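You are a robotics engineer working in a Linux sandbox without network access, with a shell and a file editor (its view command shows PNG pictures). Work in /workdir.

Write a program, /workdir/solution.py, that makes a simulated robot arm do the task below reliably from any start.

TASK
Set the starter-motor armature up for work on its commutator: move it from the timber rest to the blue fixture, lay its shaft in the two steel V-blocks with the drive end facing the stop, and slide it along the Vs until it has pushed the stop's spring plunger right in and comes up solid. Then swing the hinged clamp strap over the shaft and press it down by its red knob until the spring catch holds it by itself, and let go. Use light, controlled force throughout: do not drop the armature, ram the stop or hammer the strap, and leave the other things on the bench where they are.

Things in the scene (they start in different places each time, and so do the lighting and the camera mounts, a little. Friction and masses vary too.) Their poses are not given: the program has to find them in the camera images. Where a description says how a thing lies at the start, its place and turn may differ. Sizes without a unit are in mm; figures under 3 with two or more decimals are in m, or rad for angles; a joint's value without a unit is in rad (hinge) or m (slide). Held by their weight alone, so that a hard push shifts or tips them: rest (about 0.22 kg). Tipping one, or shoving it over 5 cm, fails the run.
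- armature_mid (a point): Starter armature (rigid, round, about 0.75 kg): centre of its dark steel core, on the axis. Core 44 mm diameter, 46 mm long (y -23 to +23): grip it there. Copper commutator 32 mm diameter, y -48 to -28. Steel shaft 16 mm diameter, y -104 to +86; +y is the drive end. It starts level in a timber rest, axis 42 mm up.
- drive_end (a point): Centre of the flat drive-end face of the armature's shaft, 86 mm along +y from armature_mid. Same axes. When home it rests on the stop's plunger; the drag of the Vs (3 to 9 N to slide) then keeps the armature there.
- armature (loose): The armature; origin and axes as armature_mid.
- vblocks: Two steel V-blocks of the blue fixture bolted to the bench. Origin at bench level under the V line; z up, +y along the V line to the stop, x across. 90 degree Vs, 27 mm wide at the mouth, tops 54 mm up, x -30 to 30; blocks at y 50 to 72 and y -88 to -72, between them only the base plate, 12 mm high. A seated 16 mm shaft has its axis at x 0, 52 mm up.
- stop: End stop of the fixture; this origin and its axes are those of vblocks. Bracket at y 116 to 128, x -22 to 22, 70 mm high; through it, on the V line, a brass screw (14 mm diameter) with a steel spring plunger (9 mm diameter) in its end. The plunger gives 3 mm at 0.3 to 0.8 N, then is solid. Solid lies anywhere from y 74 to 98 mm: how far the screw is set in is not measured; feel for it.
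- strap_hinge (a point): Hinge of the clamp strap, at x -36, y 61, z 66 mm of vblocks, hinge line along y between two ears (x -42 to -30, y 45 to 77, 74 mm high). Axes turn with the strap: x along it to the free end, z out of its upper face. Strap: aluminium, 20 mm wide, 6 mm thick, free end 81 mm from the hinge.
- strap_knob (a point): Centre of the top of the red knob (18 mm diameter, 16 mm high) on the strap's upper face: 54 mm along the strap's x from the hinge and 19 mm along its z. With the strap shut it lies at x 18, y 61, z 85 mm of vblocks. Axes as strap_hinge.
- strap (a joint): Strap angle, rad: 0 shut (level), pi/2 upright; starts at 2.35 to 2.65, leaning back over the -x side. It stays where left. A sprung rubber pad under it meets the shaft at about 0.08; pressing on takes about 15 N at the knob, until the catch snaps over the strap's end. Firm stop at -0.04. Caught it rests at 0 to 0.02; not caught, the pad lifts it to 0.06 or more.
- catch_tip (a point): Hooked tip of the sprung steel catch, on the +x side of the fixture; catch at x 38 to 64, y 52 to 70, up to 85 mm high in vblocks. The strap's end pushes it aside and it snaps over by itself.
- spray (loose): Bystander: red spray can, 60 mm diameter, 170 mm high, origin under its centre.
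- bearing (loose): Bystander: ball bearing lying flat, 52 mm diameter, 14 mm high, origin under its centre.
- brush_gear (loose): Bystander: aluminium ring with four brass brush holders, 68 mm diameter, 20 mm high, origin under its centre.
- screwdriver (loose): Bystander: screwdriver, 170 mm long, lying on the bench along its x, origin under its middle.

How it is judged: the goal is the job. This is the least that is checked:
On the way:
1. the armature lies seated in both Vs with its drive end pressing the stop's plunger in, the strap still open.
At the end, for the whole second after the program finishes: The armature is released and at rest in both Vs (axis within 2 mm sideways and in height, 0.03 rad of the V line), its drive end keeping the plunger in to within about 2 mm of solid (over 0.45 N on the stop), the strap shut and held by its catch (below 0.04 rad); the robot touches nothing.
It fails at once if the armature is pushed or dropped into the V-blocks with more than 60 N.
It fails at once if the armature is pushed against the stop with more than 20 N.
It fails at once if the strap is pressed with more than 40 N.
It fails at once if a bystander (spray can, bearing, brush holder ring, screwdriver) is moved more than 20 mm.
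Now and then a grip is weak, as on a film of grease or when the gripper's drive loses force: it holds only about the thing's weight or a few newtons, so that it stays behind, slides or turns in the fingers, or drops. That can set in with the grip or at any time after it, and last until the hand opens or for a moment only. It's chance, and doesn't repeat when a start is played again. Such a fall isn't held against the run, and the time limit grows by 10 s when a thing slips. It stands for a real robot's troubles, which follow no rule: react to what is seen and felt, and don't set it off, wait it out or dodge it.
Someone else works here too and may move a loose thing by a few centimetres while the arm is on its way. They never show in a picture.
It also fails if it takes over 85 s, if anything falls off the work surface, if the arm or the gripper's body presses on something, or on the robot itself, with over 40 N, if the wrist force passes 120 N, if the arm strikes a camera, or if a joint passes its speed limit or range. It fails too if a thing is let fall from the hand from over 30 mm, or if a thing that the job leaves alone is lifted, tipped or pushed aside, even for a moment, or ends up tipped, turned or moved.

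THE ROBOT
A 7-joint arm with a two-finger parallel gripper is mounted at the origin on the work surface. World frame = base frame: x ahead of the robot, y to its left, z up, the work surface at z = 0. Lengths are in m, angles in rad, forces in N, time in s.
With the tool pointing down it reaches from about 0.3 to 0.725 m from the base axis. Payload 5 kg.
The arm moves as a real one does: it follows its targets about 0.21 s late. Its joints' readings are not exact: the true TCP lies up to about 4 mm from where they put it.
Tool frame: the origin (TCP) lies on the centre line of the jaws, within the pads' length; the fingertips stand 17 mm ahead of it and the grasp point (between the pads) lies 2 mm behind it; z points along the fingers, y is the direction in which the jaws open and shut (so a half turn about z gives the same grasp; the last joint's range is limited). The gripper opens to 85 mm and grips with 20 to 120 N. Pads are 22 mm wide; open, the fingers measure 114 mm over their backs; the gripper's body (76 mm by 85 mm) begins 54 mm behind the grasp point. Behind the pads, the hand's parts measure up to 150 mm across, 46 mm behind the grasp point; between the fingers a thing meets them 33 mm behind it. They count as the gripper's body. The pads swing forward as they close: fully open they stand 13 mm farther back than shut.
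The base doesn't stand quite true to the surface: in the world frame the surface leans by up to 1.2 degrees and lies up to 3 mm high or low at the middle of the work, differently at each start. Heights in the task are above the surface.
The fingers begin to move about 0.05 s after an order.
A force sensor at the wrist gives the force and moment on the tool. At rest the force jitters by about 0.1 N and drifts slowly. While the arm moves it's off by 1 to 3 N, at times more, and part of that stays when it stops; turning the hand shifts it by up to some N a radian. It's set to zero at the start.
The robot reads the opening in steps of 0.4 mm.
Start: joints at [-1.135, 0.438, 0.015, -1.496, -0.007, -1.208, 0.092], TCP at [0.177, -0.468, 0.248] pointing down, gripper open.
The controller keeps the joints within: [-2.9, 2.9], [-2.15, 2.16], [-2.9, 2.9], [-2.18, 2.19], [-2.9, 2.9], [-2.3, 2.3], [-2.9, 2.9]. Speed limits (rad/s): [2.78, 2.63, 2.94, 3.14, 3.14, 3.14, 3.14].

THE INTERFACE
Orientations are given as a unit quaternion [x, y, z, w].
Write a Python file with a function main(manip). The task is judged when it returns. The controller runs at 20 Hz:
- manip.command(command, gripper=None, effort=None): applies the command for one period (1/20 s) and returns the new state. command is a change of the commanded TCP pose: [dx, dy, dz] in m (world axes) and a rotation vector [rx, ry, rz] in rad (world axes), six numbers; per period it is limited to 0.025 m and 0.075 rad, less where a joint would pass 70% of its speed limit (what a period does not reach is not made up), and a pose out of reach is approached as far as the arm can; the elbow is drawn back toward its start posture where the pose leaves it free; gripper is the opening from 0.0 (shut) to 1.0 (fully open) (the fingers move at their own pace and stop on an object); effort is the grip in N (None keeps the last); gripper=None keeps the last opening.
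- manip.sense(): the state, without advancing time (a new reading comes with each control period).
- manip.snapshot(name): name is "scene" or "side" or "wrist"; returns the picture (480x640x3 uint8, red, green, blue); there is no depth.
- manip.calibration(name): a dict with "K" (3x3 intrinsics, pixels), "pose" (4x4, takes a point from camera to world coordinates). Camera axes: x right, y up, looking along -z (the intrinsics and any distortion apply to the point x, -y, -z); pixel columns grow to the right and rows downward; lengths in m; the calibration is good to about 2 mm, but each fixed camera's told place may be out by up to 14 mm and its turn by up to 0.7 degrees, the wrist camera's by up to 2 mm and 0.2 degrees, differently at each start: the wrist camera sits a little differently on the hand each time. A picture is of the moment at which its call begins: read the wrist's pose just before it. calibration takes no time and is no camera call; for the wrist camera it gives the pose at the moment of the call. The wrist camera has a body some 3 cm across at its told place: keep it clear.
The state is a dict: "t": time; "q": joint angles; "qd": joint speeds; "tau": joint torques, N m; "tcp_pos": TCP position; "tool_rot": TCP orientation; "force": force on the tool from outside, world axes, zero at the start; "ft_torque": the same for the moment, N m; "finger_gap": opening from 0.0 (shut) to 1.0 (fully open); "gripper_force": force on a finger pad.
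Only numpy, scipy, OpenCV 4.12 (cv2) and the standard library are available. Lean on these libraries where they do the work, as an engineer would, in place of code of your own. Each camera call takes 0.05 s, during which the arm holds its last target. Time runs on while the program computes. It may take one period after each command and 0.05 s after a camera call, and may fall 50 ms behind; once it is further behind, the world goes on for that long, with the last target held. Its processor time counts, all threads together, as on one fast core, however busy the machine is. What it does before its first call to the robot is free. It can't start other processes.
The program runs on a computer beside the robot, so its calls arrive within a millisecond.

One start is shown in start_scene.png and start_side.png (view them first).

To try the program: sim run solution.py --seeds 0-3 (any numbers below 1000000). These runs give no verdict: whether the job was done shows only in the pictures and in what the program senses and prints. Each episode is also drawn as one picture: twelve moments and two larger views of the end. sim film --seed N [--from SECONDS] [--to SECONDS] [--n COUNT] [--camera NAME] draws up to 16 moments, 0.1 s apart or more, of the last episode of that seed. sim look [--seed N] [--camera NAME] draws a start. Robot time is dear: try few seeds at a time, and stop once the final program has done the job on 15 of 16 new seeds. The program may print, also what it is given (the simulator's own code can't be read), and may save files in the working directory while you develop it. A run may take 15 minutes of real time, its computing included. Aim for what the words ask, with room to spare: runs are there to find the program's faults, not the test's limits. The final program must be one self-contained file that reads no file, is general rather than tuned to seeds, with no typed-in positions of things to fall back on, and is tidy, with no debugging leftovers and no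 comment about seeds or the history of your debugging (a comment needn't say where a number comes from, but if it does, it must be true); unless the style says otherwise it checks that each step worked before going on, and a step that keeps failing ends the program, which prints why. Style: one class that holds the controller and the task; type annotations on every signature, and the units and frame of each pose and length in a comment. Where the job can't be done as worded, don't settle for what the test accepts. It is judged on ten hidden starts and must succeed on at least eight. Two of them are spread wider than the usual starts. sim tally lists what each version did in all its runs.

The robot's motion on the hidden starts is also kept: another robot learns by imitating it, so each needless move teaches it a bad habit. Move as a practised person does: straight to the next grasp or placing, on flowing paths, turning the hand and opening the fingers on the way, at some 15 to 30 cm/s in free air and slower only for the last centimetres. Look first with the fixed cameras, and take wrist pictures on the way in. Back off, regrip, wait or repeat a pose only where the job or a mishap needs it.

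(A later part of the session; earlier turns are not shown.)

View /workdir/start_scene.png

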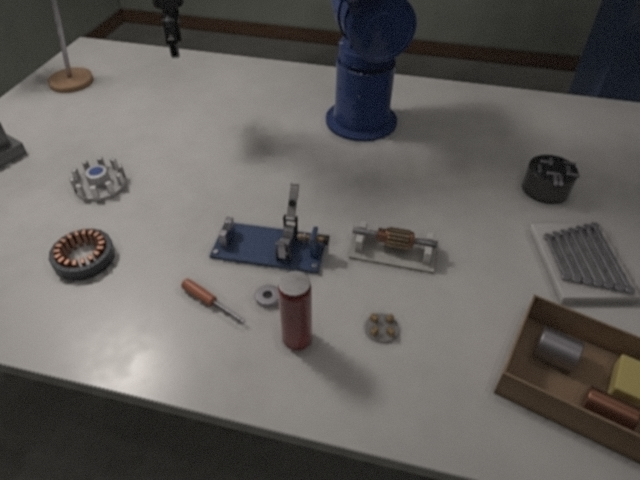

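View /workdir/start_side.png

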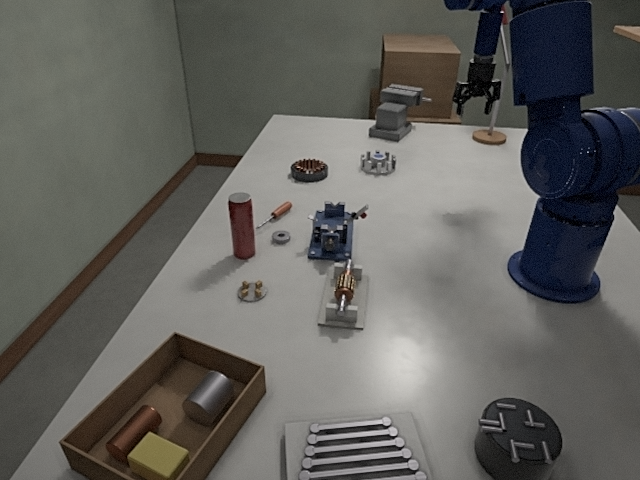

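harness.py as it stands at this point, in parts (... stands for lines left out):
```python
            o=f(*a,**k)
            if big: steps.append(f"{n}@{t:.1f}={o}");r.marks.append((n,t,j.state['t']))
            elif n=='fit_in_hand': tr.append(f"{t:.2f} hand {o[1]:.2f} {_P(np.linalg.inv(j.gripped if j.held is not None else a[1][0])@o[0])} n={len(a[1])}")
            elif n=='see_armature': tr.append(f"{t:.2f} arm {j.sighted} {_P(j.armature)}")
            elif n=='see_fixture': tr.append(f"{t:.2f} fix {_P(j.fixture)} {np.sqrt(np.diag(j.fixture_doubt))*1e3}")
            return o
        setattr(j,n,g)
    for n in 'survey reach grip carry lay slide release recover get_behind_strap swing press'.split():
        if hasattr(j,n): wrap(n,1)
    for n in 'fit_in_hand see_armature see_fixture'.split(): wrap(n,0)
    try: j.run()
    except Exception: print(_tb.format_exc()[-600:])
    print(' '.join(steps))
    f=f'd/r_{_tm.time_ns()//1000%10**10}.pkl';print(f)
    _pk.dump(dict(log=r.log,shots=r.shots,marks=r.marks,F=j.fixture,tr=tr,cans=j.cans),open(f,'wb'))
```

```bash
cd /workdir; cat > solution.py <<'E'
"""Set a starter armature into the V-blocks, slide it home against the stop and clamp it.

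The fixed cameras find the armature and the fixture, wrist pictures taken on the way refine both, and every contact
is made by feel. The arm's joints have too much friction to slide a gripped shaft lightly in the Vs, so the shaft is
let go there, seats under its own weight, and is pushed home by its rear end.

Poses are 4x4 matrices. A "hand vector" is the TCP's world x, y, z (m), the hand's lean about world x and y, and the
yaw of the tool's x (rad).
"""
from __future__ import annotations

from typing import Any, Callable, Iterable, Optional

import cv2
import numpy as np
from scipy.ndimage import gaussian_filter1d
from scipy.optimize import minimize
from scipy.spatial.transform import Rotation

Array = np.ndarray
# A picture (white-balanced RGB, bench = 1), its intrinsics (pixels) and its camera-to-world pose (m).
View = tuple[Array, Array, Array]
# A convex piece of a thing: its corners (m, the thing's frame) and its look in the feature picture.
Part = tuple[Array, tuple[float, float, float]]
# Edge samples: points (m) and outward normals in the thing's frame, and the kind of edge at each.
Edges = tuple[Array, Array, Array]

MM = 1e-3
UP = np.array([0.0, 0.0, 1.0])
PERIOD = 0.05  # s
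CRUISE, ACCELERATION, TURN_RATE = 0.27, 0.7, 1.1  # m/s, m/s^2, rad/s

# Armature frame, m. Sections: (y from, y to, radius at from, radius at to).
SECTIONS = np.array([[-104, -48, 8, 8], [-48, -28, 16, 16], [-28, -23, 19.5, 19.5], [-23, 23, 22.3, 22.3],
                     [23, 29, 19.5, 19.5], [29, 34, 19.5, 11], [34, 86, 8, 8]]) * MM
# Where its copper ends: (y, radius of the border seen from the middle, seen from beyond it, way out along y).
COPPER_BORDERS = np.array([[-23.8, 22, 19.5, 1], [23.5, 22, 19.5, -1], [34, 11, 8, 1]]) * [MM, MM, MM, 1]
REAR_END, DRIVE_END = -0.104, 0.086
GRIP_AT, GRIP_DEPTH = -0.006, 0.005  # the TCP along y (near the balance point), and how far below the axis
REST_AXIS = 0.042  # m, height of the axis above the bench at the start

# Vblocks frame, m. Boxes: (x from, x to, y from, y to, z from, z to).
PLATE = np.array([-57.3, 57.3, -106.6, 141, 0, 12]) * MM
V_BLOCKS = np.array([[-30, 30, -88, -72, 12, 54], [-30, 30, 50, 72, 12, 54]]) * MM
BRACKET = np.array([-22, 22, 116, 128, 12, 70]) * MM
CLAMP = np.array([-42, 64, 45, 77, 12, 85]) * MM
BOLTS = np.array([[x, y, 17.4] for x in (-45, 45) for y in (-94.3, 131.1)]) * MM
BOLT_RADIUS, CHAMFER = 0.006, 0.0004
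SEATED_AXIS = 0.052
LAY_AT = 0.0665 - DRIVE_END  # armature_mid's y with the commutator clear of its block and the shaft of the plunger
HOME_RANGE = (0.074 - DRIVE_END, 0.098 - DRIVE_END)  # armature_mid's y with the stop solid
HINGE = np.array([-0.036, 0.061, 0.066])

# Strap frame, m, and strap angles, rad.
STRAP_LENGTH, STRAP_HALF, KNOB_ALONG, KNOB_ABOVE, KNOB_RADIUS = 0.081, 0.003, 0.054, 0.019, 0.009
BEHIND_STRAP, ABOVE_CATCH, FIRM_STOP = 2.72, 0.21, -0.04

# Tool frame, m.
STROKE, READY_GAP, CORE_GAP, LOST_GAP = 0.085, 0.068, 0.043, 0.038
PAD_HALF, FINGERTIP = 0.011, 0.017

# Forces, N.
GRIP_FORCE, TOUCH, BUMP, MOST_DRAG, SOLID_RISE, MOST_PRESS = 45.0, 2.5, 15.0, 10.0, 4.5, 29.0

# Looks in the feature pictures: (redness, yellowness, darkness) and (blueness, unused, unused).
COPPER, CORE, STEEL = (0.2, 0.04, 0.06), (0.0, 0.17, 0.09), (0.0, 0.0, 0.04)
BLUE, NOT_BLUE = (1.0, 0.0, 0.0), (0.2, 0.0, 0.0)
# Kinds of edge.
BLUE_RIM, CORE_SIDE, COPPER_SIDE, COPPER_END, SHAFT_SIDE = range(5)


# ---- Geometry ----

def unit(v: Array) -> Array:
    return v / np.linalg.norm(v, axis=-1, keepdims=True)


def limited(v: Array, size: float) -> Array:
    return v * min(1.0, size / max(np.linalg.norm(v), 1e-12))


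def beyond(value: Array, band: float) -> Array:
    """The part of a value that lies outside +-band."""
    return value - np.clip(value, -band, band)


def turn(axis: str, angle: float) -> Rotation:
    return Rotation.from_euler(axis, angle)


def make_pose(position: Iterable[float], rotation: Optional[Rotation] = None) -> Array:
    """Pose from a position (m) and a rotation, both in the parent frame."""
    pose = np.eye(4)
    pose[:3, 3] = position
    if rotation is not None:
        pose[:3, :3] = rotation.as_matrix()
    return pose


def carry_to(pose: Array, points: Array) -> Array:
    """Points (m) of the pose's own frame, expressed in its parent frame."""
    return np.asarray(points) @ pose[:3, :3].T + pose[:3, 3]


def offset(pose: Array, origin: Array) -> Array:
    """Shift (m) and rotation vector (rad), parent axes, that take `origin` to `pose`."""
    return np.r_[pose[:3, 3] - origin[:3, 3], Rotation.from_matrix(pose[:3, :3] @ origin[:3, :3].T).as_rotvec()]


def moved(pose: Array, change: Array) -> Array:
    """The pose shifted (m) and turned about its own origin (rotation vector, rad), parent axes."""
    return make_pose(pose[:3, 3] + change[:3], Rotation.from_rotvec(change[3:]) * Rotation.from_matrix(pose[:3, :3]))


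def yawed(pose: Array, yaw: float) -> Array:
    """The world pose (m) turned about the vertical through its origin (rad)."""
    return moved(pose, np.r_[0, 0, 0, 0, 0, yaw])


def lying(position: Array, axis: Array) -> Array:
    """World pose of an armature at `position` (m) with its y along `axis` and its x level."""
    along = unit(axis)
    across = unit(np.cross(along, UP))
    return make_pose(position, Rotation.from_matrix(np.c_[across, along, np.cross(across, along)]))


def covariance(pose: Array, spread: Iterable[float]) -> Array:
    """6x6 covariance in world axes of deviations (m and rad) along and about the pose's own axes."""
    axes = np.kron(np.eye(2), pose[:3, :3])
    return axes @ np.diag(np.square(spread)) @ axes.T


def box_corners(box: Array) -> Array:
    """Corners (m) of a box, in the box's frame."""
    return np.array([[x, y, z] for x in box[:2] for y in box[2:4] for z in box[4:]])


def hand_pose(hand: Array) -> Array:
    """World tool pose (m) of a hand vector."""
    return make_pose(hand[:3], Rotation.from_rotvec([hand[3], hand[4], 0]) * turn("z", hand[5]) * turn("x", np.pi))


def hand_vector(pose: Array) -> Array:
    """Hand vector of a world tool pose (m), its yaw within half a turn of the TCP's bearing from the base."""
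    back = -pose[:3, 2]
    lean = np.cross(UP, back) / np.sinc(np.arccos(np.clip(back[2], -1, 1)) / np.pi)
    ahead = Rotation.from_rotvec(-lean).apply(pose[:3, 0])
    bearing = np.arctan2(pose[1, 3], pose[0, 3])
    twist = (np.arctan2(ahead[1], ahead[0]) - bearing + np.pi) % (2 * np.pi) - np.pi
    return np.r_[pose[:3, 3], lean[:2], bearing + twist]


def upright_hand(frame: Array, tcp: Iterable[float], yaw: float) -> Array:
    """Hand vector that points down a frame's z (world pose, m), with TCP (m) and yaw (rad) given in that frame."""
    return hand_vector(frame @ make_pose(tcp, turn("z", yaw) * turn("x", np.pi)))


def at_height(hand: Array, height: float) -> Array:
    """The hand vector with its TCP at a world height (m)."""
    return np.r_[hand[:2], height, hand[3:]]


def timed_path(corners: list[Array], speed: float, rounding: float) -> tuple[Array, Array]:
    """Times (s) and hand vectors of a flowing path (m/s) by the corners, each rounded over about `rounding` (m)."""
    legs = np.diff(corners, axis=0)
    lengths = np.maximum(np.linalg.norm(legs[:, :3], axis=1), 0.05 * np.linalg.norm(legs[:, 3:], axis=1))
    marks = np.r_[0, np.cumsum(lengths + 1e-5)]
    along, step = np.linspace(0, marks[-1], int(marks[-1] / 0.002) + 8, retstep=True)
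    path = np.array([np.interp(along, marks, column) for column in np.transpose(corners)]).T
    pad = len(path) - 1
    path = gaussian_filter1d(np.pad(path, ((pad, pad), (0, 0)), "reflect", reflect_type="odd"),
                             min(rounding / step, pad / 5), axis=0)[pad:-pad]
    slope = np.gradient(path, step, axis=0)
    bend = np.linalg.norm(np.gradient(slope[:, :3], step, axis=0), axis=1)
    top = np.minimum.reduce([np.full(len(path), speed), np.sqrt(ACCELERATION / (bend + 1e-6)),
                             TURN_RATE / (np.linalg.norm(slope[:, 3:], axis=1) + 1e-6),
                             0.04 + 5.0 * along, 0.03 + 4.0 * (marks[-1] - along)])
    top[0], top[-1] = 0.02, 0.01
    pace = np.sqrt((top[None] ** 2 + 2 * ACCELERATION * np.abs(along[:, None] - along[None])).min(axis=1))
    return np.r_[0, np.cumsum(2 * step / (pace[1:] + pace[:-1]))], path


def on_strap(angle: float, along: float, above: float) -> Array:
    """Point (m, vblocks frame) that lies `along` the strap's x and `above` along its z (m) at a strap angle (rad)."""
    return HINGE + turn("y", -angle).apply([along, 0, above])


def sweep_tcp(angle: float) -> Array:
    """TCP (m, vblocks frame) at which the shut, upright fingers have pushed the strap to `angle` (rad).

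    While the strap leans back their flat side pushes its end, then the knob's rim, and rises a little faster than
    these do, so that friction helps. Past upright their lower edge rides on the knob's top."""
    if angle > np.pi / 2:
        edge = on_strap(angle, KNOB_ALONG + KNOB_RADIUS, KNOB_ABOVE)
        edge[0] = min(edge[0], on_strap(angle, STRAP_LENGTH, STRAP_HALF)[0])
        edge[2] -= np.interp(angle, [np.pi / 2, 1.9, 2.3, 2.75], [0.009, 0.006, 0.008, 0.012])
    else:
        edge = on_strap(angle, KNOB_ALONG + np.interp(angle, [0, 0.7, np.pi / 2], [0.007, 0.002, 0]), KNOB_ABOVE)
    return edge + [-PAD_HALF, 0, FINGERTIP]


# ---- Pictures ----

def project(view: View, points: Array) -> Array:
    """Pixels of world points (m)."""
    _, intrinsics, camera = view
    local = (points - camera[:3, 3]) @ camera[:3, :3] * [1, -1, -1]
    return (local @ intrinsics.T)[..., :2] / np.maximum(local[..., 2:], 0.02)


def unproject(view: View, pixel: Array, height: float) -> Array:
    """World point (m) that a pixel shows at a world height (m)."""
    _, intrinsics, camera = view
    ray = camera[:3, :3] @ (np.linalg.solve(intrinsics, [*pixel, 1.0]) * [1, -1, -1])
    return camera[:3, 3] + ray * (height - camera[2, 3]) / ray[2]


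def in_view(view: View, points: Array, margin: float) -> Array:
    """Whether world points (m) show at least `margin` pixels inside the picture."""
    pixels = project(view, points)
    return ((pixels > margin) & (pixels < np.array(view[0].shape[1::-1]) - margin)).all(axis=-1)


def eye_in(view: View, pose: Array) -> Array:
    """The camera's place (m) in the frame of a world pose."""
    return carry_to(np.linalg.inv(pose), view[2][:3, 3])


def sample(picture: Array, pixels: Array) -> Array:
    """The picture's values at a two-dimensional array of pixels."""
    return cv2.remap(picture, pixels.astype(np.float32), None, cv2.INTER_LINEAR, borderMode=cv2.BORDER_REPLICATE)


def white_balanced(picture: Array) -> Array:
    """The picture scaled so that the bench, its brighter neutral part, is 1 in each colour."""
    some = picture[100::8, 40:-40:8].reshape(-1, 3).astype(np.float32)
    level = some.min(axis=1)
    bench = np.median(some[level >= np.percentile(level, 70)], axis=0)
    return cv2.GaussianBlur(cv2.transform(picture.astype(np.float32), np.diag(1 / bench)), (3, 3), 0.7)


def shrunk(view: View, scale: float) -> View:
    picture, intrinsics, camera = view
    small = cv2.resize(picture, None, fx=scale, fy=scale, interpolation=cv2.INTER_AREA)
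    shift = (scale - 1) / 2
    return small, np.array([[scale, 0, shift], [0, scale, shift], [0, 0, 1]]) @ intrinsics, camera


def contrast(a: Array, b: Array) -> Array:
    return (a - b) / (a + b + 0.1)


def armature_features(picture: Array) -> Array:
    red, green, blue = cv2.split(picture)
    redness = contrast(red, green)
    darkness = np.clip(0.85 - green, 0, 0.5) * (contrast(red, blue) > -0.03) * (green > 0.15)
    return cv2.merge([np.clip(redness, 0, 0.2), np.clip(1.5 * contrast(green, blue) - 0.8 * np.abs(redness), 0, 0.2),
                      0.2 * darkness])


def fixture_features(picture: Array) -> Array:
    blueness = np.clip((contrast(picture[..., 2], picture[..., 0]) - 0.03) / 0.1, 0, 1)
    return cv2.merge([blueness, 0 * blueness, 0 * blueness])


def texture(picture: Array, blur: float) -> Array:
    """The picture's detail at a scale of `blur` pixels, nearly free of the lighting."""
    level = np.log(picture[..., 0] + 0.1)
    return cv2.GaussianBlur(level, (0, 0), blur) - cv2.blur(level, (int(12 * blur) | 1,) * 2)


# ---- Rough search: drawings slid over feature pictures ----

def armature_parts() -> list[Part]:
    angles = np.linspace(0, 2 * np.pi, 16, endpoint=False)
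    looks = (STEEL, COPPER, COPPER, CORE, COPPER, COPPER, STEEL)
    return [(np.array([[r * np.cos(a), y, r * np.sin(a)] for y, r in ((y0, r0), (y1, r1)) for a in angles]), look)
            for (y0, y1, r0, r1), look in zip(SECTIONS, looks)]


def fixture_parts() -> list[Part]:
    steel = [np.r_[box[:4], 0.04, box[5]] for box in V_BLOCKS] + [np.array([-40, 50, 52, 70, 30, 70]) * MM]
    return ([(box_corners(box), BLUE) for box in (PLATE, *V_BLOCKS, BRACKET)]
            + [(box_corners(box), NOT_BLUE) for box in steel])


ARMATURE_PARTS, FIXTURE_PARTS = armature_parts(), fixture_parts()


def match(view: View, features: Array, parts: list[Part], pose: Array, reach: float) -> tuple[float, Array]:
    """Slide a drawing of the thing at `pose` (world, m) by up to `reach` (m) over the features.

    Returns the best correlation and the world pose there, at the same height."""
    if parts is ARMATURE_PARTS:  # drawn from far to near along its axis
        eye = eye_in(view, pose)
        parts = sorted(parts, key=lambda part: -abs(part[0][:, 1].mean() - eye[1]))
    pixels = [project(view, carry_to(pose, points)) for points, _ in parts]
    per_metre = view[1][0, 0] / np.linalg.norm(pose[:3, 3] - view[2][:3, 3])
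    corner = np.floor(np.vstack(pixels).min(axis=0) - 0.018 * per_metre).astype(int)
    size = np.minimum(np.ceil(np.vstack(pixels).max(axis=0) + 0.018 * per_metre).astype(int) - corner, 300)
    drawing = np.zeros((size[1], size[0], 3), np.float32)
    for outline, (_, look) in zip(pixels, parts):
        cv2.fillConvexPoly(drawing, cv2.convexHull(np.round((outline - corner) * 16).astype(np.int32)), look, shift=4)
    margin = int(reach * per_metre) + 1
    window = cv2.warpAffine(features, np.float32(np.c_[np.eye(2), margin - corner]), (size + 2 * margin).tolist(),
                            flags=cv2.INTER_NEAREST)
    scores = cv2.matchTemplate(window, cv2.GaussianBlur(drawing, (0, 0), 0.8), cv2.TM_CCOEFF_NORMED)
    _, score, _, best = cv2.minMaxLoc(scores)
    found = pose.copy()
    found[:3, 3] = unproject(view, project(view, pose[:3, 3]) + best - margin, pose[2, 3])
    return score, found


def search(views: list[View], features: list[Array], parts: list[Part], pose: Array, yaws: Iterable[float],
           reach: float) -> tuple[float, Array]:
    """Best joint match, within `reach` (m), of `pose` (world, m) turned by each of `yaws` (rad)."""
    results = []
    for yaw in yaws:
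        scores, poses = zip(*(match(v, f, parts, yawed(pose, yaw), reach) for v, f in zip(views, features)))
        results.append((float(np.mean(scores)), np.average(poses, axis=0, weights=np.maximum(scores, 0.01) ** 4)))
    return max(results, key=lambda result: result[0])


def blobs(view: View, mask: Array, height: float, area: tuple[float, float], far: float) -> list[Array]:
    """World centres (m, at `height`) of the mask's patches of the given area (m^2) within `far` (m) of the base."""
    mask = cv2.morphologyEx(mask.astype(np.uint8), cv2.MORPH_CLOSE, np.ones((3, 3), np.uint8))
    _, _, stats, centres = cv2.connectedComponentsWithStats(mask)
    found = []
    for pixels, centre in zip(stats[1:, cv2.CC_STAT_AREA], centres[1:]):
        if pixels >= 12:
            point = unproject(view, centre, height)
            size = pixels * (np.linalg.norm(point - view[2][:3, 3]) / view[1][0, 0]) ** 2
            if area[0] < size < area[1] and point[0] > 0.1 and 0.25 < np.hypot(*point[:2]) < far:
                found.append(point)
    return found


def locate(views: list[View], features: list[Array], masks: list[Array], parts: list[Part], height: float,
           area: tuple[float, float]) -> tuple[float, Array]:
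    """Score and rough world pose (m) of a thing at a world height (m) that shows as a patch of some area (m^2)."""
    places: list[Array] = []
    for view, mask in zip(views, masks):
        places += [p for p in blobs(view, mask, height, area, 0.85) if all(np.linalg.norm(p - q) > 0.04 for q in places)]
    if not places:
        return 0.0, np.eye(4)
    rough = sorted((search(views, features, parts, make_pose(p), np.arange(6) * np.pi / 3, 0.03) for p in places),
                   key=lambda result: -result[0])
    yaws = np.r_[-0.5:0.6:0.25, np.pi - 0.5:np.pi + 0.6:0.25]
    _, pose = max((search(views, features, parts, pose, yaws, 0.03) for _, pose in rough[:2]),
                  key=lambda result: result[0])
    return search(views, features, parts, pose, np.r_[-0.12:0.13:0.06], 0.03)


# ---- Fine poses: model edges pulled onto the picture's ----

def fixture_edges(eye: Array) -> Edges:
    """Borders of the blue paint as seen from `eye` (m, vblocks frame); the normals point away from the blue."""
    points, normals = [], []
    for box, is_plate in ((PLATE, True), (V_BLOCKS[0], False), (V_BLOCKS[1], False)):
        for axis in (0, 1):
            low, high = box[2 - 2 * axis:4 - 2 * axis]
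            along = np.arange(low + 0.004, high - 0.003, 0.006 if is_plate else 0.003)
            if not is_plate and axis == 1:
                along = along[np.abs(along) > 0.015]
            for side, place in zip((-1, 1), box[2 * axis:2 * axis + 2]):
                wall_seen = is_plate and side * (eye[axis] - place) > 0
                row = np.full((len(along), 3), box[4] if wall_seen else box[5])
                row[:, axis], row[:, 1 - axis] = place if is_plate else place - side * CHAMFER, along
                points.append(row)
                normals.append(np.tile(np.eye(3)[axis] * (side if is_plate else -side), (len(along), 1)))
    angles = np.linspace(0, 2 * np.pi, 12, endpoint=False)
    ring = np.c_[np.cos(angles), np.sin(angles), 0 * angles]
    for bolt in BOLTS:
        far_side = ring[ring @ unit(eye - bolt) < 0.15]
        points.append(bolt + BOLT_RADIUS * far_side)
        normals.append(-far_side)
    return np.vstack(points), np.vstack(normals), np.full(sum(map(len, points)), BLUE_RIM)


def hidden_by_armature(points: Array, eye: Array, grown: float) -> Array:
    """Whether the armature, thickened by `grown` (m), hides points from `eye` (both m, armature frame)."""
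    rays = unit(eye - points)
    flat = rays[:, [0, 2]]
    nearest = -(points[:, [0, 2]] * flat).sum(axis=1) / (flat ** 2).sum(axis=1)
    miss = np.linalg.norm(points[:, [0, 2]] + nearest[:, None] * flat, axis=1)
    hidden = np.zeros(len(points), bool)
    for y0, y1, r0, r1 in SECTIONS:
        radius = (r0 + r1) / 2 + grown
        chord = np.sqrt(np.maximum(radius ** 2 - miss ** 2, 0) / (flat ** 2).sum(axis=1))
        ends = points[:, 1, None] + rays[:, 1, None] * np.c_[np.maximum(nearest - chord, 0), nearest + chord]
        hidden |= ((miss < radius) & (nearest + chord > 0)
                   & (ends.max(axis=1) > y0 - grown) & (ends.min(axis=1) < y1 + grown))
    return hidden


def armature_edges(eye: Array) -> Edges:
    """Outline and colour borders of the armature as seen from `eye` (m, armature frame)."""
    facing, distance = np.arctan2(eye[2], eye[0]), np.hypot(eye[0], eye[2])
    rows = []  # y, radius, angle round the axis from the camera's side, normal along y (0: radial), kind
    for index, kind, step in ((0, SHAFT_SIDE, 3), (2, COPPER_SIDE, 0.5), (3, CORE_SIDE, 3), (4, COPPER_SIDE, 0.6),
                              (6, SHAFT_SIDE, 3)):
        y0, y1, radius, _ = SECTIONS[index]
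        graze = np.arccos(min(radius / distance, 1.0))
        rows += [(y, radius, side * graze, 0, kind) for y in np.arange(y0 + MM, y1 - MM, step * MM) for side in (-1, 1)]
    for y, outer, inner, normal in COPPER_BORDERS:
        radius = inner if np.sign(y) * (eye[1] - y) > 0 else outer
        rows += [(y, radius, angle, normal, COPPER_END) for angle in np.linspace(-0.9, 0.9, 15)]
    y, _, radius, _ = SECTIONS[1]
    rim = np.linspace(1.3, 2.4, 8) if eye[1] < y - 0.1 * distance else np.linspace(0.06, 0.9, 8)
    rows += [(y, radius, side * angle, -1, COPPER_END) for angle in rim for side in (-1, 1)]
    for y in (REAR_END, DRIVE_END):
        far = np.pi * (np.sign(y) * (eye[1] - y) > 0)
        rows += [(y, 0.0075, far + angle, np.sign(y), SHAFT_SIDE) for angle in np.linspace(-0.7, 0.7, 7)]
    y, radius, angle, axial, kinds = np.array(rows).T
    radial = np.c_[np.cos(facing + angle), 0 * angle, np.sin(facing + angle)]
    points = radial * radius[:, None] + np.outer(y, [0, 1, 0])
    normals = np.where(axial[:, None] == 0, radial, np.outer(axial, [0, 1, 0]))
    seen = ~hidden_by_armature(points, eye, -0.4 * MM)
    return points[seen], normals[seen], kinds[seen].astype(int)


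def edge_strength(profiles: Array, kinds: Array) -> Array:
    """How much each step of the colour profiles (edge, step, RGB; running outward) looks like its kind of edge."""
    blueness = contrast(profiles[..., 2], profiles[..., 0])
    inside, outside = np.roll(blueness, 3, axis=1), np.roll(blueness, -3, axis=1)
    leaves_blue = np.clip((inside - outside - 0.03) / 0.06, 0, 1) * (np.abs(outside) < 0.12)
    slopes = np.gradient(profiles, axis=1)
    red, green, blue = np.moveaxis(slopes, -1, 0)
    return np.choose(kinds[:, None], (red * leaves_blue, blue * (outside > -0.1), (2 * blue - red) * (outside > -0.1),
                                      2 * (green - red), 2 * np.abs(slopes).mean(axis=2)))


def fit(view: View, edges: Callable[[Array], Edges], start: Array, prior: Array, doubt: Array,
        reaches: Iterable[float], hidden: Callable[[Array], Array]) -> tuple[Array, Array, Array]:
    """Refine a world pose (m), from `start`, by pulling the thing's edges onto those of the picture.

    `doubt` is the covariance of `prior` (world axes; m, rad), `reaches` how far each pass looks for an edge (m),
    and `hidden` marks covered world points. Returns the pose, its covariance, and which edge samples agree."""
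    picture, intrinsics, camera = view
    stiffness = information = np.linalg.inv(doubt)
    pose, agree = start, np.zeros(1, bool)
    for reach in reaches:
        local, normals, kinds = edges(eye_in(view, pose))
        points, normals = carry_to(pose, local), normals @ pose[:3, :3].T
        keep = in_view(view, points, 5) & ~hidden(points)
        if keep.sum() < 15:
            return start, doubt, np.zeros(1, bool)
        points, normals, kinds = points[keep], normals[keep], kinds[keep]
        pixels = project(view, points)
        slope = np.stack([project(view, points + 1e-4 * axis) - pixels for axis in np.eye(3)], axis=2) / 1e-4
        across = unit(np.einsum("nij,nj->ni", slope, normals))
        span = max(2.0, reach * intrinsics[0, 0] / np.linalg.norm(points.mean(axis=0) - camera[:3, 3]))  # pixels
        steps = np.arange(-int(span) - 4, int(span) + 5)
        profiles = sample(picture, pixels[:, None] + steps[None, :, None] * across[:, None])
        strength = edge_strength(cv2.GaussianBlur(profiles, (5, 1), 0.8), kinds)
        peak = 4 + np.argmax((strength * np.exp(-0.5 * (steps / span) ** 2))[:, 4:-4], axis=1)
        before, top, after = (strength[np.arange(len(peak)), peak + k] for k in (-1, 0, 1))
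        gap = steps[peak] + np.clip((after - before) / np.maximum(2 * (2 * top - before - after), 1e-6), -1, 1)
        found = top > 0.015
        trust = found * np.where(kinds == SHAFT_SIDE, 0.6, 1.0) / (4 + span)
        pull = np.einsum("ni,nij->nj", across, slope)
        jacobian = np.c_[pull, np.cross(points - pose[:3, 3], pull)]
        strayed, change = offset(pose, prior), np.zeros(6)
        for scale in (span, span / 2, span / 4, span / 4):
            weighted = jacobian.T * trust / (1 + ((gap - jacobian @ change) / max(scale, 0.8)) ** 2) ** 2
            information = weighted @ jacobian + stiffness
            change = np.linalg.solve(information, weighted @ gap - stiffness @ strayed)
        pose = moved(pose, change)
        agree = found & (np.abs(gap - jacobian @ change) < 0.6 * span)
    return pose, np.linalg.inv(information), agree


# ---- The armature in the hand: its surface compared with the picture taken at the grip ----

def surface_in_sight(eye: Array) -> Array:
    """Points (m, armature frame) on the part of the gripped armature that faces the wrist camera at `eye`."""
    y, angle = (grid.ravel() for grid in np.meshgrid(np.arange(0.014, 0.056, 0.0013) * np.sign(eye[1]),
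                                                     np.arctan2(eye[2], eye[0]) + np.linspace(-1.1, 1.1, 29)))
    radius = np.interp(y, SECTIONS[:, :2].ravel(), SECTIONS[:, 2:].ravel())
    points = np.c_[radius * np.cos(angle), y, radius * np.sin(angle)]
    return points[~hidden_by_armature(points, eye, -0.4 * MM)]


def likeness(values: Array, reference: Array) -> Array:
    """Correlation of each row of values with the reference row."""
    values, reference = values - values.mean(axis=1, keepdims=True), reference - reference.mean()
    return values @ reference / (np.linalg.norm(values, axis=1) * np.linalg.norm(reference) + 1e-9)


def follow(view: View, pose: Array, points: Array, coarse: Array, fine: Array) -> tuple[float, Array]:
    """Correlation and world pose (m) of a held armature expected at `pose`, which may have slid or pitched.

    `coarse` and `fine` are the textures that its surface `points` (m, armature frame) had at the grip."""
    centre = points.mean(axis=0) * [0, 1, 1]
    depth = unit((centre - eye_in(view, pose)) * [0, 1, 1])
    axes = np.array([np.cross(depth, [1, 0, 0]), depth])  # across and along the line of sight

    def scores(detail: Array, reference: Array, shifts: Array, pitch: float, every: int) -> Array:
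        turned = turn("x", pitch).apply(points[::every] - centre) + centre
        pixels = project(view, carry_to(pose, turned[None] + (shifts @ axes)[:, None]))
        return likeness(sample(detail, pixels), reference[::every])

    sharp = texture(view[0], 1.2)
    still = scores(sharp, fine, np.array([[0, 0], [-0.0005, 0], [0.0005, 0]]), 0.0, 1).max()
    if still > 0.72:
        return float(still), pose
    soft = texture(view[0], 3.5)
    shifts = np.mgrid[-0.021:0.0211:0.0014, -0.018:0.027:0.003].reshape(2, -1).T
    pitches = np.arange(-0.45, 0.46, 0.15)
    table = np.array([scores(soft, coarse, shifts, pitch, 5) for pitch in pitches])
    row, column = np.unravel_index(table.argmax(), table.shape)
    scale = np.array([0.0007, 0.0015, 0.08])
    guess = np.r_[shifts[column], pitches[row]] / scale
    best = minimize(lambda x: -scores(sharp, fine, (x * scale)[None, :2], x[2] * scale[2], 1)[0], guess,
                    method="Nelder-Mead", options={"initial_simplex": guess + np.eye(4, 3), "maxfev": 70})
    if -best.fun < max(0.5, still + 0.08):
        return float(still), pose
    across, along, pitch = best.x * scale
    return float(-best.fun), pose @ make_pose(centre + [across, along] @ axes, turn("x", pitch)) @ make_pose(-centre)


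class ArmatureJob:
    """The controller and the task."""

    def __init__(self, manip: Any) -> None:
        self.manip = manip
        self.state: dict[str, Any] = manip.sense()
        self.target = hand_vector(self.tool())  # commanded hand vector (world; m, rad)
        self.opening = STROKE  # commanded gap between the pads (m)
        self.zero = np.zeros(3)  # force reading without contact (N, world axes)
        self.seen_from = np.eye(4)  # tool pose (world, m) at the last picture
        self.seen_at = -1.0  # and its time (s)
        self.fixture = np.eye(4)  # vblocks frame (world, m)
        self.fixture_doubt = np.eye(6)  # its covariance (world axes; m, rad)
        self.cans: list[Array] = []  # middle of the spray can (world, m)
        self.armature = np.eye(4)  # armature frame (world, m) where it last lay
        self.sighted = False  # whether the wrist camera has confirmed that pose
        self.astray = False  # whether it may have fallen, so that its height and slope are unknown
        self.held: Optional[Array] = None  # armature frame (tool frame, m) while it is held
        self.gripped = np.eye(4)  # the same when the fingers closed
        self.surface: tuple[Array, ...] = ()  # points on it (m, armature frame) and their textures at that time

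    # ---- Controller ----

    def tool(self) -> Array:
        """Measured tool pose (world, m)."""
        return make_pose(self.state["tcp_pos"], Rotation.from_quat(self.state["tool_rot"]))

    def gap(self) -> float:
        """Measured gap between the pads (m)."""
        return self.state["finger_gap"] * STROKE

    def local(self, point: Array) -> Array:
        """A world point in the vblocks frame (m)."""
        return carry_to(np.linalg.inv(self.fixture), point)

    def tcp(self) -> Array:
        """Measured TCP (m, vblocks frame)."""
        return self.local(self.state["tcp_pos"])

    def force(self) -> Array:
        """Contact force on the tool (N, vblocks axes)."""
        return (self.state["force"] - self.zero) @ self.fixture[:3, :3]

    def tare(self, share: float = 1.0) -> None:
        """Move the force's zero toward the present reading."""
        self.zero = self.zero + share * (self.state["force"] - self.zero)

    def bumped(self, limit: float = BUMP) -> bool:
        """Whether the contact force is over `limit` (N)."""
        return bool(np.linalg.norm(self.force()) > limit)

    def step(self, wanted: Optional[Array] = None) -> None:
        """One control period toward a hand vector (world; m, rad), or holding still."""
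        change = np.zeros(6) if wanted is None else wanted - self.target
        after = self.target + np.r_[limited(change[:3], 0.023), limited(change[3:], 0.062)]
        self.state = self.manip.command(offset(hand_pose(after), hand_pose(self.target)), self.opening / STROKE,
                                        GRIP_FORCE)
        self.target = after

    def creep(self, velocity: Iterable[float]) -> None:
        """One control period at a velocity (m/s, vblocks axes)."""
        self.step(self.target + PERIOD * np.r_[self.fixture[:3, :3] @ velocity, 0, 0, 0])

    def wait(self, done: Callable[[], bool], seconds: float) -> bool:
        for _ in range(round(seconds / PERIOD)):
            if done():
                return True
            self.step()
        return done()

    def arrive(self, within: float) -> bool:
        """Let the arm catch up with its target to `within` (m)."""
        return self.wait(lambda: np.linalg.norm(self.state["tcp_pos"] - self.target[:3]) < within, 0.8)

    def halt(self) -> None:
        """Draw the target back to where the arm is."""
        here = np.r_[self.state["tcp_pos"], self.target[3:]]
        while np.linalg.norm(here - self.target) > 1e-6:
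            self.step(here)

    def travel(self, corners: list[Array], speed: float = CRUISE, rounding: float = 0.022,
               goal: Optional[Callable[[], Array]] = None, look: bool = False,
               stop: Optional[Callable[[], bool]] = None) -> bool:
        """Follow a flowing path (m/s) by hand vectors, its corners rounded (m); False if `stop` broke it off.

        With `look`, wrist pictures are taken on the way. The path shifts as `goal` comes to differ from its end."""
        times, path = timed_path([self.target, *corners], speed, rounding)
        clock, then, shift, lag = 0.0, self.state["t"] - PERIOD, np.zeros(6), np.zeros(6)
        while clock < times[-1] or np.abs(lag).max() > 0.002:
            clock += np.clip(self.state["t"] - then, PERIOD, 2 * PERIOD)
            then = self.state["t"]
            if goal is not None:
                lag = goal() - corners[-1] - shift
                shift += np.r_[limited(0.35 * lag[:3], 0.006), limited(0.35 * lag[3:], 0.03)]
            self.step(np.array([np.interp(clock, times, column) for column in path.T]) + shift)
            if look and clock < times[-1] and self.state["t"] - self.seen_at > 0.29:
                self.look()
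            if stop is not None and stop():
                self.halt()
                return False
        return True

    def let_go(self) -> None:
        self.held, self.sighted, self.opening = None, False, READY_GAP
        if not self.wait(lambda: self.gap() > CORE_GAP + 0.008, 1.5):
            raise RuntimeError("the fingers do not open")

    # ---- Looking ----

    def picture(self, name: str) -> View:
        calibration = self.manip.calibration(name)
        self.state = self.manip.sense()
        self.seen_from, self.seen_at = self.tool(), self.state["t"]
        return white_balanced(self.manip.snapshot(name)), np.asarray(calibration["K"]), np.asarray(calibration["pose"])

    def look(self) -> None:
        """Take a wrist picture and refine what it shows."""
        view = self.picture("wrist")
        if self.held is None:
            self.see_armature(view)
        else:
            _, pose = follow(view, self.seen_from @ self.held, *self.surface)
            self.held = np.linalg.inv(self.seen_from) @ pose
        self.see_fixture(view)
        self.state = self.manip.sense()

    def find_armature(self, views: list[View], height: float, least: float) -> bool:
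        """Search whole pictures for the armature, its axis at about a world height (m), scoring over `least`."""
        features = [armature_features(view[0]) for view in views]
        masks = [cv2.blur(f[..., 0] + f[..., 1], (3, 3)) > 0.08 for f in features]
        score, pose = locate(views, features, masks, ARMATURE_PARTS, height, (6e-4, 6e-3))
        if score > least:
            self.armature = pose
        return score > least

    def survey(self) -> None:
        """Find the armature, the fixture and the tall spray can with the fixed cameras."""
        for _ in range(3):
            views = [self.picture(name) for name in ("scene", "side")]
            small = [shrunk(view, 0.5) for view in views]
            features = [fixture_features(view[0]) for view in small]
            score, self.fixture = locate(small, features, [f[..., 0] > 0.3 for f in features], FIXTURE_PARTS, 0.0,
                                         (4e-3, 5e-2))
            if score > 0.4 and self.find_armature(views, REST_AXIS, 0.4):
                self.fixture_doubt = covariance(self.fixture, [0.012, 0.012, 0.004, 0.012, 0.012, 0.06])
                red, green, blue = cv2.split(small[1][0])
                paint = (contrast(red, green) > 0.15) & (contrast(green, blue) < 0.07)
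                self.cans = blobs(small[1], paint, 0.085, (4e-3, 2e-2), 1.0)
                self.state = self.manip.sense()
                return
        raise RuntimeError("the fixed cameras do not show both the armature and the fixture")

    def see_fixture(self, view: View) -> None:
        """Refine the fixture's pose from a wrist picture."""
        if not in_view(view, carry_to(self.fixture, [[0, y, 0.02] for y in (-0.07, 0.0, 0.1)]), 50).any():
            return
        armature = self.armature if self.held is None else self.seen_from @ self.held

        def covered(points: Array) -> Array:
            return hidden_by_armature(carry_to(np.linalg.inv(armature), points), eye_in(view, armature), 0.003)

        doubt = self.fixture_doubt + covariance(self.fixture, [0.001, 0.001, 0.001, 0.001, 0.001, 0.002])
        reach = max(0.004, 2.2 * np.sqrt(np.linalg.eigvalsh(doubt[:2, :2])[-1]))
        pose, doubt, agree = fit(view, fixture_edges, self.fixture, self.fixture, doubt,
                                 np.geomspace(reach, 0.001, 4 + int(reach / 0.007)), covered)
        if agree.sum() >= 35 and agree.mean() > 0.4:
            self.fixture, self.fixture_doubt = pose, doubt

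    def behind_fingers(self, view: View) -> Callable[[Array], Array]:
        """A test of whether the black fingers cover world points (m) in a wrist picture."""
        black = cv2.blur(view[0].max(axis=2), (25, 25)) < 0.16
        return lambda points: sample(black.astype(np.float32), project(view, points)[None])[0] > 0.5

    def see_armature(self, view: View) -> None:
        """Refine the lying armature's pose from a wrist picture; it may have been moved some centimetres."""
        if not in_view(view, self.armature[:3, 3], 70):
            return
        small = shrunk(view, min(0.6, 0.7 * np.linalg.norm(self.armature[:3, 3] - view[2][:3, 3])))
        features = [armature_features(small[0])]
        _, rough = search([small], features, ARMATURE_PARTS, self.armature, np.arange(-0.4, 0.5, 0.2), 0.06)
        score, rough = search([small], features, ARMATURE_PARTS, rough, [-0.1, -0.05, 0, 0.05, 0.1, np.pi], 0.02)
        if score < 0.5:
            return
        height, slope = (0.02, 0.2) if self.astray else (0.003, 0.004)
        doubt = covariance(rough, [0.02, 0.02, height, slope, 0.001, 0.05])
        starts = [yawed(rough, yaw) @ make_pose([0, 0, 0], turn("x", pitch))
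                  for yaw, pitch in [(0, 0), (-0.04, 0), (0.04, 0)] + self.astray * [(0, -0.2), (0, 0.2)]]
        covered = self.behind_fingers(view)
        pose, _, agree = max((fit(view, armature_edges, start, rough, doubt, [0.005, 0.0025, 0.0012, 0.001], covered)
                              for start in starts), key=lambda result: result[2].mean())
        if agree.mean() > 0.45:
            axis = pose[:3, 1] * [1, 1, abs(pose[2, 1]) > 0.06]
            self.armature, self.sighted = lying(pose[:3, 3], axis), True

    def note_grip(self) -> None:
        """Measure how the armature sits between the pads, and keep its look there."""
        view = self.picture("wrist")
        held = np.linalg.inv(self.seen_from) @ self.armature
        along, across = unit(held[:3, 1] * [1, 0, 1]), np.array([0, np.sign(held[1, 0]), 0])
        held[:3, :3], held[1, 3] = np.c_[across, along, np.cross(across, along)], 0.0  # the pads square and centre it
        squared = self.seen_from @ held
        pose, _, agree = fit(view, armature_edges, squared, squared, covariance(squared, [0.002] + 5 * [0.0002]),
                             [0.003, 0.0015, 0.001], self.behind_fingers(view))
        pose = pose if agree.mean() > 0.3 else squared
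        points = surface_in_sight(eye_in(view, pose))
        pixels = project(view, carry_to(pose, points))[None]
        self.surface = (points, *(sample(texture(view[0], blur), pixels)[0] for blur in (3.5, 1.2)))
        self.held = self.gripped = np.linalg.inv(self.seen_from) @ pose
        self.state = self.manip.sense()

    def in_vs(self) -> bool:
        """Whether the armature was last seen in both Vs, drive end toward the stop."""
        x, y, z, pitch, _, yaw = offset(np.linalg.inv(self.fixture) @ self.armature, np.eye(4))
        return bool(abs(x) < 0.004 and LAY_AT - 0.008 < y < HOME_RANGE[1] + 0.005 and abs(z - SEATED_AXIS) < 0.008
                    and abs(pitch) < 0.08 and abs(yaw) < 0.07)

    # ---- Moving the armature ----

    def grasp_vector(self, side: float) -> Array:
        """Hand vector (world) that grips the lying armature, the tool's x along its +y (side 1) or -y (side -1)."""
        grasp = upright_hand(self.armature, [0, GRIP_AT, -GRIP_DEPTH], side * np.pi / 2)
        grasp[2] += max(0.0, FINGERTIP + 0.005 - self.local(grasp[:3])[2])  # fingertips off the bench
        return grasp

    def holding_at(self, place: Array) -> Array:
        """Hand vector (world) that holds the armature at a world pose (m), as far as the hand can lean."""
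        hand = hand_vector(place @ np.linalg.inv(self.held))
        hand[3:5] = limited(hand[3:5], 0.4)
        hand[:3] += place[:3, 3] - carry_to(hand_pose(hand), self.held[:3, 3])
        return hand

    def lay_pose(self, above: float) -> Array:
        """World pose (m) for the held armature `above` (m) its place in the Vs.

        An armature that was taken as level in fact lay parallel to the bench, so it keeps its slope to the fixture."""
        axis = self.armature[:3, 1]
        slope = np.arcsin(axis @ self.fixture[:3, 2]) if abs(axis[2]) < 0.01 else 0.0
        return self.fixture @ make_pose([0, LAY_AT, SEATED_AXIS + above], turn("x", slope))

    def safe_height(self, start: Array, end: Array) -> float:
        """World TCP height (m) at which hand and armature clear the fixture between two hand vectors."""
        strap = [on_strap(angle, along, 0) for angle in (2.3, 2.7) for along in np.linspace(0, STRAP_LENGTH, 6)]
        obstacles = carry_to(self.fixture, np.vstack([strap, *map(box_corners, (*V_BLOCKS, BRACKET, CLAMP))]))
        height = self.fixture[2, 3] + 0.11
        for hand in np.linspace(start, end, 25):
            along, across, _ = np.abs(turn("z", -hand[5]).apply(obstacles - hand[:3])).T
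            # Half length, half width and clearance (m) of the shaft, the core with the fingers, and the linkage.
            for length, width, rise in ((0.125, 0.03, 0.028), (0.06, 0.06, 0.035), (0.065, 0.1, -0.015)):
                height = np.max(obstacles[(along < length) & (across < width), 2] + rise, initial=height)
        return float(height)

    def round_can(self, start: Array, end: Array) -> list[Array]:
        """A corner (hand vector) that keeps the way between two hand vectors off the spray can, if one is needed."""
        for can in self.cans:
            way = end[:2] - start[:2]
            share = (can[:2] - start[:2]) @ way / max(way @ way, 1e-9)
            corner = start + share * (end - start)
            away = corner[:2] - can[:2]
            if 0.1 < share < 0.9 and np.linalg.norm(away) < 0.14:
                return [np.r_[can[:2] + 0.15 * unit(away), corner[2:]]]
        return []

    def reach(self) -> bool:
        """Bring the open fingers round the core, steering by wrist pictures."""
        def turning(side: float) -> float:
            grasp, laid = self.grasp_vector(side), upright_hand(self.fixture, [0, 0, 0], side * np.pi / 2)
            out_of_range = abs(grasp[5] - np.arctan2(grasp[1], grasp[0])) > 2.5
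            return abs(grasp[5] - self.target[5]) + abs(laid[5] - grasp[5]) + 10 * out_of_range

        planned = self.grasp_vector(min((-1, 1), key=turning))

        def goal() -> Array:
            return min((self.grasp_vector(side) for side in (-1, 1)), key=lambda grasp: abs(grasp[5] - planned[5]))

        def blocked() -> bool:
            return self.bumped() or (not self.sighted and self.target[2] < planned[2] + 0.05)

        self.opening = READY_GAP
        self.tare()
        distance = np.linalg.norm(self.target[:2] - planned[:2])
        if self.target[2] > 0.2 and distance > 0.15:
            ahead = at_height(planned, planned[2] + 0.17)
            ahead[:2] += limited(self.target[:2] - planned[:2], 0.08)
            corners = [*self.round_can(self.target, ahead), ahead, at_height(planned, planned[2] + 0.11)]
        else:
            height = max(self.safe_height(self.target, planned), planned[2] + 0.07)
            up, over = at_height(self.target, max(height, self.target[2])), at_height(planned, height)
            corners = [up, *self.round_can(up, over), over]
        if not self.travel([*corners, planned], goal=goal, look=True, stop=blocked):
            return False
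        self.wait(lambda: self.bumped() or np.linalg.norm(self.state["tcp_pos"] - self.target[:3]) < 0.004, 0.8)
        return not self.bumped()

    def grip(self) -> bool:
        """Close on the core, slowly at the last."""
        self.tare()
        for self.opening in np.r_[0.058, 0.05, np.arange(0.047, 0.04, -0.0015)]:
            self.step()
        self.opening = 0.0
        self.wait(lambda: self.state["gripper_force"] > 0.7 * GRIP_FORCE, 0.4)
        if abs(self.gap() - CORE_GAP) > 0.004:
            return False
        self.note_grip()
        return True

    def lost(self) -> bool:
        return self.gap() < LOST_GAP

    def slipping(self) -> bool:
        """Whether the armature has slid or turned in the fingers since they closed."""
        change = offset(self.held, self.gripped)
        return bool(np.linalg.norm(change[:3]) > 0.003 or np.linalg.norm(change[3:]) > 0.1)

    def carry(self) -> bool:
        """Lift the armature and bring it to just above its place in the Vs."""
        start = self.target

        def goal() -> Array:
            return self.holding_at(self.lay_pose(0.005))

        def trouble() -> bool:
            still_over_start = np.linalg.norm(self.state["tcp_pos"][:2] - start[:2]) < 0.02
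            struck = np.linalg.norm(self.force()[:2]) > BUMP + 10 or self.force()[2] > BUMP + 15
            return self.lost() or struck or (still_over_start and self.slipping())

        place = goal()
        height = max(self.safe_height(start, place), start[2] + 0.05)
        up, over = at_height(start, height), at_height(place, height)
        if not self.travel([up, *self.round_can(up, over), over, place], rounding=0.016, goal=goal, look=True,
                           stop=trouble):
            return False
        if np.sqrt(np.trace(self.fixture_doubt[:2, :2])) > 0.003:
            raise RuntimeError("the wrist camera cannot make out the fixture")
        return True

    def lower(self, place: Array) -> bool:
        """From just above a world pose (m), lower the armature until it rests on something."""
        hand = self.holding_at(place)
        self.tare()
        for _ in range(100):
            error = self.state["tcp_pos"] - hand[:3]
            if self.lost() or error[2] < -0.012:
                break
            if self.force()[2] > TOUCH:
                return True
            self.tare(0.3 if error[2] > 0.004 else 0.05)
            self.creep([0, 0, -0.006 if error[2] > 0.004 or np.linalg.norm(error[:2]) < 0.003 else -0.001])
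        return False

    def put_back(self) -> None:
        """Set a slipping armature down where it was taken from."""
        def goal() -> Array:
            return self.holding_at(moved(self.armature, np.r_[0.006 * UP, 0, 0, 0]))

        place = goal()
        if self.travel([at_height(place, self.target[2]), place], speed=0.15, goal=goal, look=True,
                       stop=lambda: self.lost() or self.force()[2] > 3.0):
            self.lower(self.armature)

    def recover(self) -> None:
        """Open the hand, lift it clear and find the armature again."""
        self.let_go()
        self.astray = True
        self.travel([at_height(self.target, max(self.target[2], 0.125))])
        self.arrive(0.01)
        view = self.picture("wrist")
        if self.find_armature([shrunk(view, 0.2)], 0.035, 0.55):
            self.see_armature(view)
        if self.sighted:
            return
        self.travel([at_height(self.target, 0.26)])
        last = None
        for _ in range(12):
            if self.find_armature([self.picture(name) for name in ("scene", "side")], 0.03, 0.4):
                if last is not None and np.linalg.norm(self.armature[:3, 3] - last) < 0.008:
                    return
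                last = self.armature[:3, 3]
        raise RuntimeError("the armature fell and is not to be seen at rest")

    def transfer(self) -> bool:
        """One try at taking the armature from where it lies and leaving it in the Vs."""
        if not (self.reach() and self.grip()):
            print("The fingers missed the core.")
            return False
        if not (self.carry() and self.lower(self.lay_pose(0.0))):
            print("The armature slipped." if self.lost() or self.slipping() else "The armature did not reach the Vs.")
            if not self.lost():
                self.put_back()
            return False
        self.armature, self.astray = self.tool() @ self.held, False
        self.let_go()
        return True

    # ---- Sliding it home ----

    def get_behind_shaft(self) -> bool:
        """Take the fingers, shutting them on the way, to just behind the shaft; False if it is not in the Vs."""
        side = np.sign(hand_pose(self.target)[:3, 0] @ self.fixture[:3, 1])

        def goal() -> Array:
            rear = self.local(self.armature[:3, 3])[1] + REAR_END
            return upright_hand(self.fixture, [0, rear - PAD_HALF - 0.008, SEATED_AXIS - 0.002 + FINGERTIP],
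                                side * np.pi / 2)

        def trouble() -> bool:
            if self.tcp()[2] > 0.08 and self.tcp()[1] < self.local(self.armature[:3, 3])[1] - 0.015:
                self.opening = 0.0
            return self.bumped() or not self.in_vs()

        self.tare()
        behind = goal()
        height = max(self.fixture[2, 3] + 0.103, self.target[2])
        return self.travel([at_height(self.target, height), at_height(behind, height), behind], rounding=0.011,
                           goal=goal, look=True, stop=trouble)

    def push_home(self) -> bool:
        """Push the shaft along the Vs until the force rises well over their drag, then ease off."""
        self.arrive(0.004)
        self.tare()
        pushes: list[float] = []
        solid = False
        for _ in range(220):
            across, back, up = self.force()
            mid = self.tcp()[1] + PAD_HALF - REAR_END
            if -back > 1.5 or pushes:
                pushes.append(-back)
            else:
                self.tare(0.2)
            drag = min(np.median(pushes[-16:-3]), MOST_DRAG) if len(pushes) > 9 else MOST_DRAG
            # Pressing the shaft down or sideways into the Vs adds to their drag.
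            solid = -back > drag * (1 + max(up, 0) / 6 + abs(across) / 15) + SOLID_RISE
            if solid or -back > 18.0 or mid > HOME_RANGE[1] + 0.006:
                break
            yielding = np.clip(0.0008 * beyond(np.array([across, up]), 1.0), -0.003, 0.003)
            self.creep([yielding[0], 0.008, yielding[1]])
        self.creep([0, -0.12, 0])
        for _ in range(20):
            if self.force()[1] > -1.0:
                break
            self.creep([0, -0.03, 0])
        self.armature = self.fixture @ make_pose([0, mid, SEATED_AXIS])
        return bool(solid and mid > HOME_RANGE[0] - 0.005)

    # ---- Clamping it ----

    def strap_vector(self, tcp: Array) -> Array:
        """Hand vector (world) for work on the strap, with the TCP at `tcp` (m, vblocks frame)."""
        return upright_hand(self.fixture, tcp, 0.0)

    def get_behind_strap(self) -> bool:
        """Take the shut fingers down behind the open strap's end."""
        start = sweep_tcp(BEHIND_STRAP) + [-0.004, 0, -0.005]
        x, y, z = self.tcp()
        behind = self.strap_vector(np.array([start[0] - 0.004, start[1], 0.125]))
        if y < -0.05:  # from the shaft's end the way leads round the strap
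            beside = self.strap_vector(np.array([start[0] - 0.006, 0.0, 0.135]))
            beside[5] += 0.2 * (self.target[5] - beside[5])
            corners = [at_height(self.target, self.fixture[2, 3] + 0.11), beside, behind]
        else:
            height = self.fixture[2, 3] + 0.185
            corners = [at_height(self.target, height), at_height(behind, height)]
        self.tare()
        return self.travel([*corners, self.strap_vector(start)], rounding=0.012, goal=lambda: self.strap_vector(start),
                           look=True, stop=self.bumped)

    def swing(self) -> bool:
        """Swing the strap over until it is about to meet the catch."""
        self.arrive(0.005)
        self.tare()
        arc = [self.strap_vector(sweep_tcp(angle)) for angle in np.linspace(BEHIND_STRAP, ABOVE_CATCH, 30)]
        return self.travel(arc, speed=0.11, rounding=0.003, stop=lambda: self.bumped(22.0))

    def press(self) -> bool:
        """Press the knob down to the strap's firm stop and lift off; True if the strap stays down."""
        stop_z = on_strap(FIRM_STOP, KNOB_ALONG, KNOB_ABOVE)[2] + FINGERTIP  # TCP height there (m, vblocks frame)
        loads = [0.0] * 3
        firm = False
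        for _ in range(160):
            left, force = self.tcp()[2] - stop_z, self.force()
            firm = left < 0.0045 and force[2] > max(loads[-3] + 4.0, 11.0)
            if firm or self.bumped(MOST_PRESS) or left < -0.005:
                break
            loads.append(force[2])
            speed = np.interp(left, [0.005, 0.007], [0.004, 0.009])
            yielding = np.clip(0.0005 * beyond(force[:2], 1.5), -0.005, 0.005)
            self.creep([0.35 * speed + yielding[0], yielding[1], -speed])
        bottom = touching = self.tcp()[2]
        self.creep([0, 0, 0.06])
        for _ in range(40):
            if self.tcp()[2] > bottom + 0.005:
                break
            self.creep([0, 0, 0.02 if self.force()[2] > 12.0 else 0.008])
            if self.force()[2] > 2.5:
                touching = self.tcp()[2]
        return bool(firm and touching - bottom < 0.0043)

    def clamp(self) -> None:
        for _ in range(3):
            if self.get_behind_strap() and self.swing() and (self.press() or self.press()):
                self.travel([at_height(self.target, self.target[2] + 0.04)])
                self.arrive(0.005)
                return
            print("The strap is not caught.")
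        raise RuntimeError("the strap could not be latched")

    def run(self) -> None:
        self.survey()
        for _ in range(6):
            if (self.in_vs() or self.transfer()) and self.get_behind_shaft() and self.push_home():
                self.clamp()
                print("The armature is home and clamped.")
                return
            self.recover()
        raise RuntimeError("the armature could not be brought home")


def main(manip: Any) -> None:
    try:
        ArmatureJob(manip).run()
    except RuntimeError as reason:
        print(f"Stopped: {reason}.")
E
cat > harness.py <<'E'

import pickle as _pk, time as _tm, traceback as _tb
class _Rec:
    def __init__(s,m): s.m=m; s.log=[]; s.shots=[]; s.marks=[]
    def sense(s): return s.m.sense()
    def calibration(s,n): return s.m.calibration(n)
    def snapshot(s,n):
        c=s.m.calibration(n);st=s.m.sense();im=s.m.snapshot(n);s.shots.append((n,im,c,st,s.j.held,s.j.armature,s.j.fixture));return im
    def command(s,c,gripper=None,effort=None):
        if FAULT: gripper=FAULT(s,gripper)
        st=s.m.command(c,gripper,effort);s.log.append((st,np.array(c),gripper));return st
FAULT=None
def _P(T): return offset(T,np.eye(4))*1e3
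def main(m):
    global follow
    np.set_printoptions(precision=1,suppress=True,linewidth=200,floatmode='fixed')
    r=_Rec(m);j=r.j=ArmatureJob(r);tr=[];steps=[];r.phase=''
    f0=follow
    def follow(v,p,*a):
        o=f0(v,p,*a);tr.append(f"{j.seen_at:.2f} follow {o[0]:.2f} {_P(np.linalg.inv(j.seen_from@j.gripped)@o[1])}");return o
    def wrap(n,big):
        f=getattr(j,n)
        def g(*a,**k):
            t=j.state['t'];i=len(r.log);old=j.armature,j.fixture
            if big: r.phase=n;r.t0=t
            o=f(*a,**k)
            if big:
                pk=max([np.linalg.norm(s['force']) for s,_,_ in r.log[i:]],default=0)
                steps.append(f"{n}@{t:.1f}{'' if o in(None,True) else '=FAIL'}({pk:.0f}N)");r.marks.append((n,t,j.state['t']))
            elif n=='see_armature' and j.armature is not old[0]: tr.append(f"{t:.2f} arm {_P(j.armature)} rel {_P(np.linalg.inv(j.fixture)@j.armature)}")
            elif n=='see_fixture' and j.fixture is not old[1]: tr.append(f"{t:.2f} fix {_P(j.fixture)} {np.sqrt(np.diag(j.fixture_doubt))*1e3}")
            return o
        setattr(j,n,g)
    for n in 'survey reach grip carry lower put_back recover get_behind_shaft push_home get_behind_strap swing press'.split(): wrap(n,1)
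    for n in 'see_armature see_fixture'.split(): wrap(n,0)
    try: j.run()
    except Exception: print(_tb.format_exc()[-600:])
    j.picture('wrist')
    print(' '.join(steps))
    f=f'd/r_{_tm.time_ns()//1000%10**10}.pkl';print(f)
    _pk.dump(dict(log=r.log,shots=r.shots,marks=r.marks,F=j.fixture,tr=tr,cans=j.cans),open(f,'wb'))
E
cat >> show.py <<'E'
def span(d,n,k=0): return [m[1:] for m in d['marks'] if m[0]==n][k]
E
cat solution.py harness.py > dev.py; sim run dev.py --seeds 2; python3 -c "
from show import *
d=load();print('\n'.join(d['tr']),d['cans']);a,b=span(d,'lower');table(d,a,b+.3);print();table(d,b+.3,span(d,'push_home')[0],3);print();a,b=span(d,'push_home');table(d,a,b+.5);print();table(d,*span(d,'swing'),2);print();table(d,*span(d,'press'));pics(d,span(d,'lower')[0],99,12)"
```

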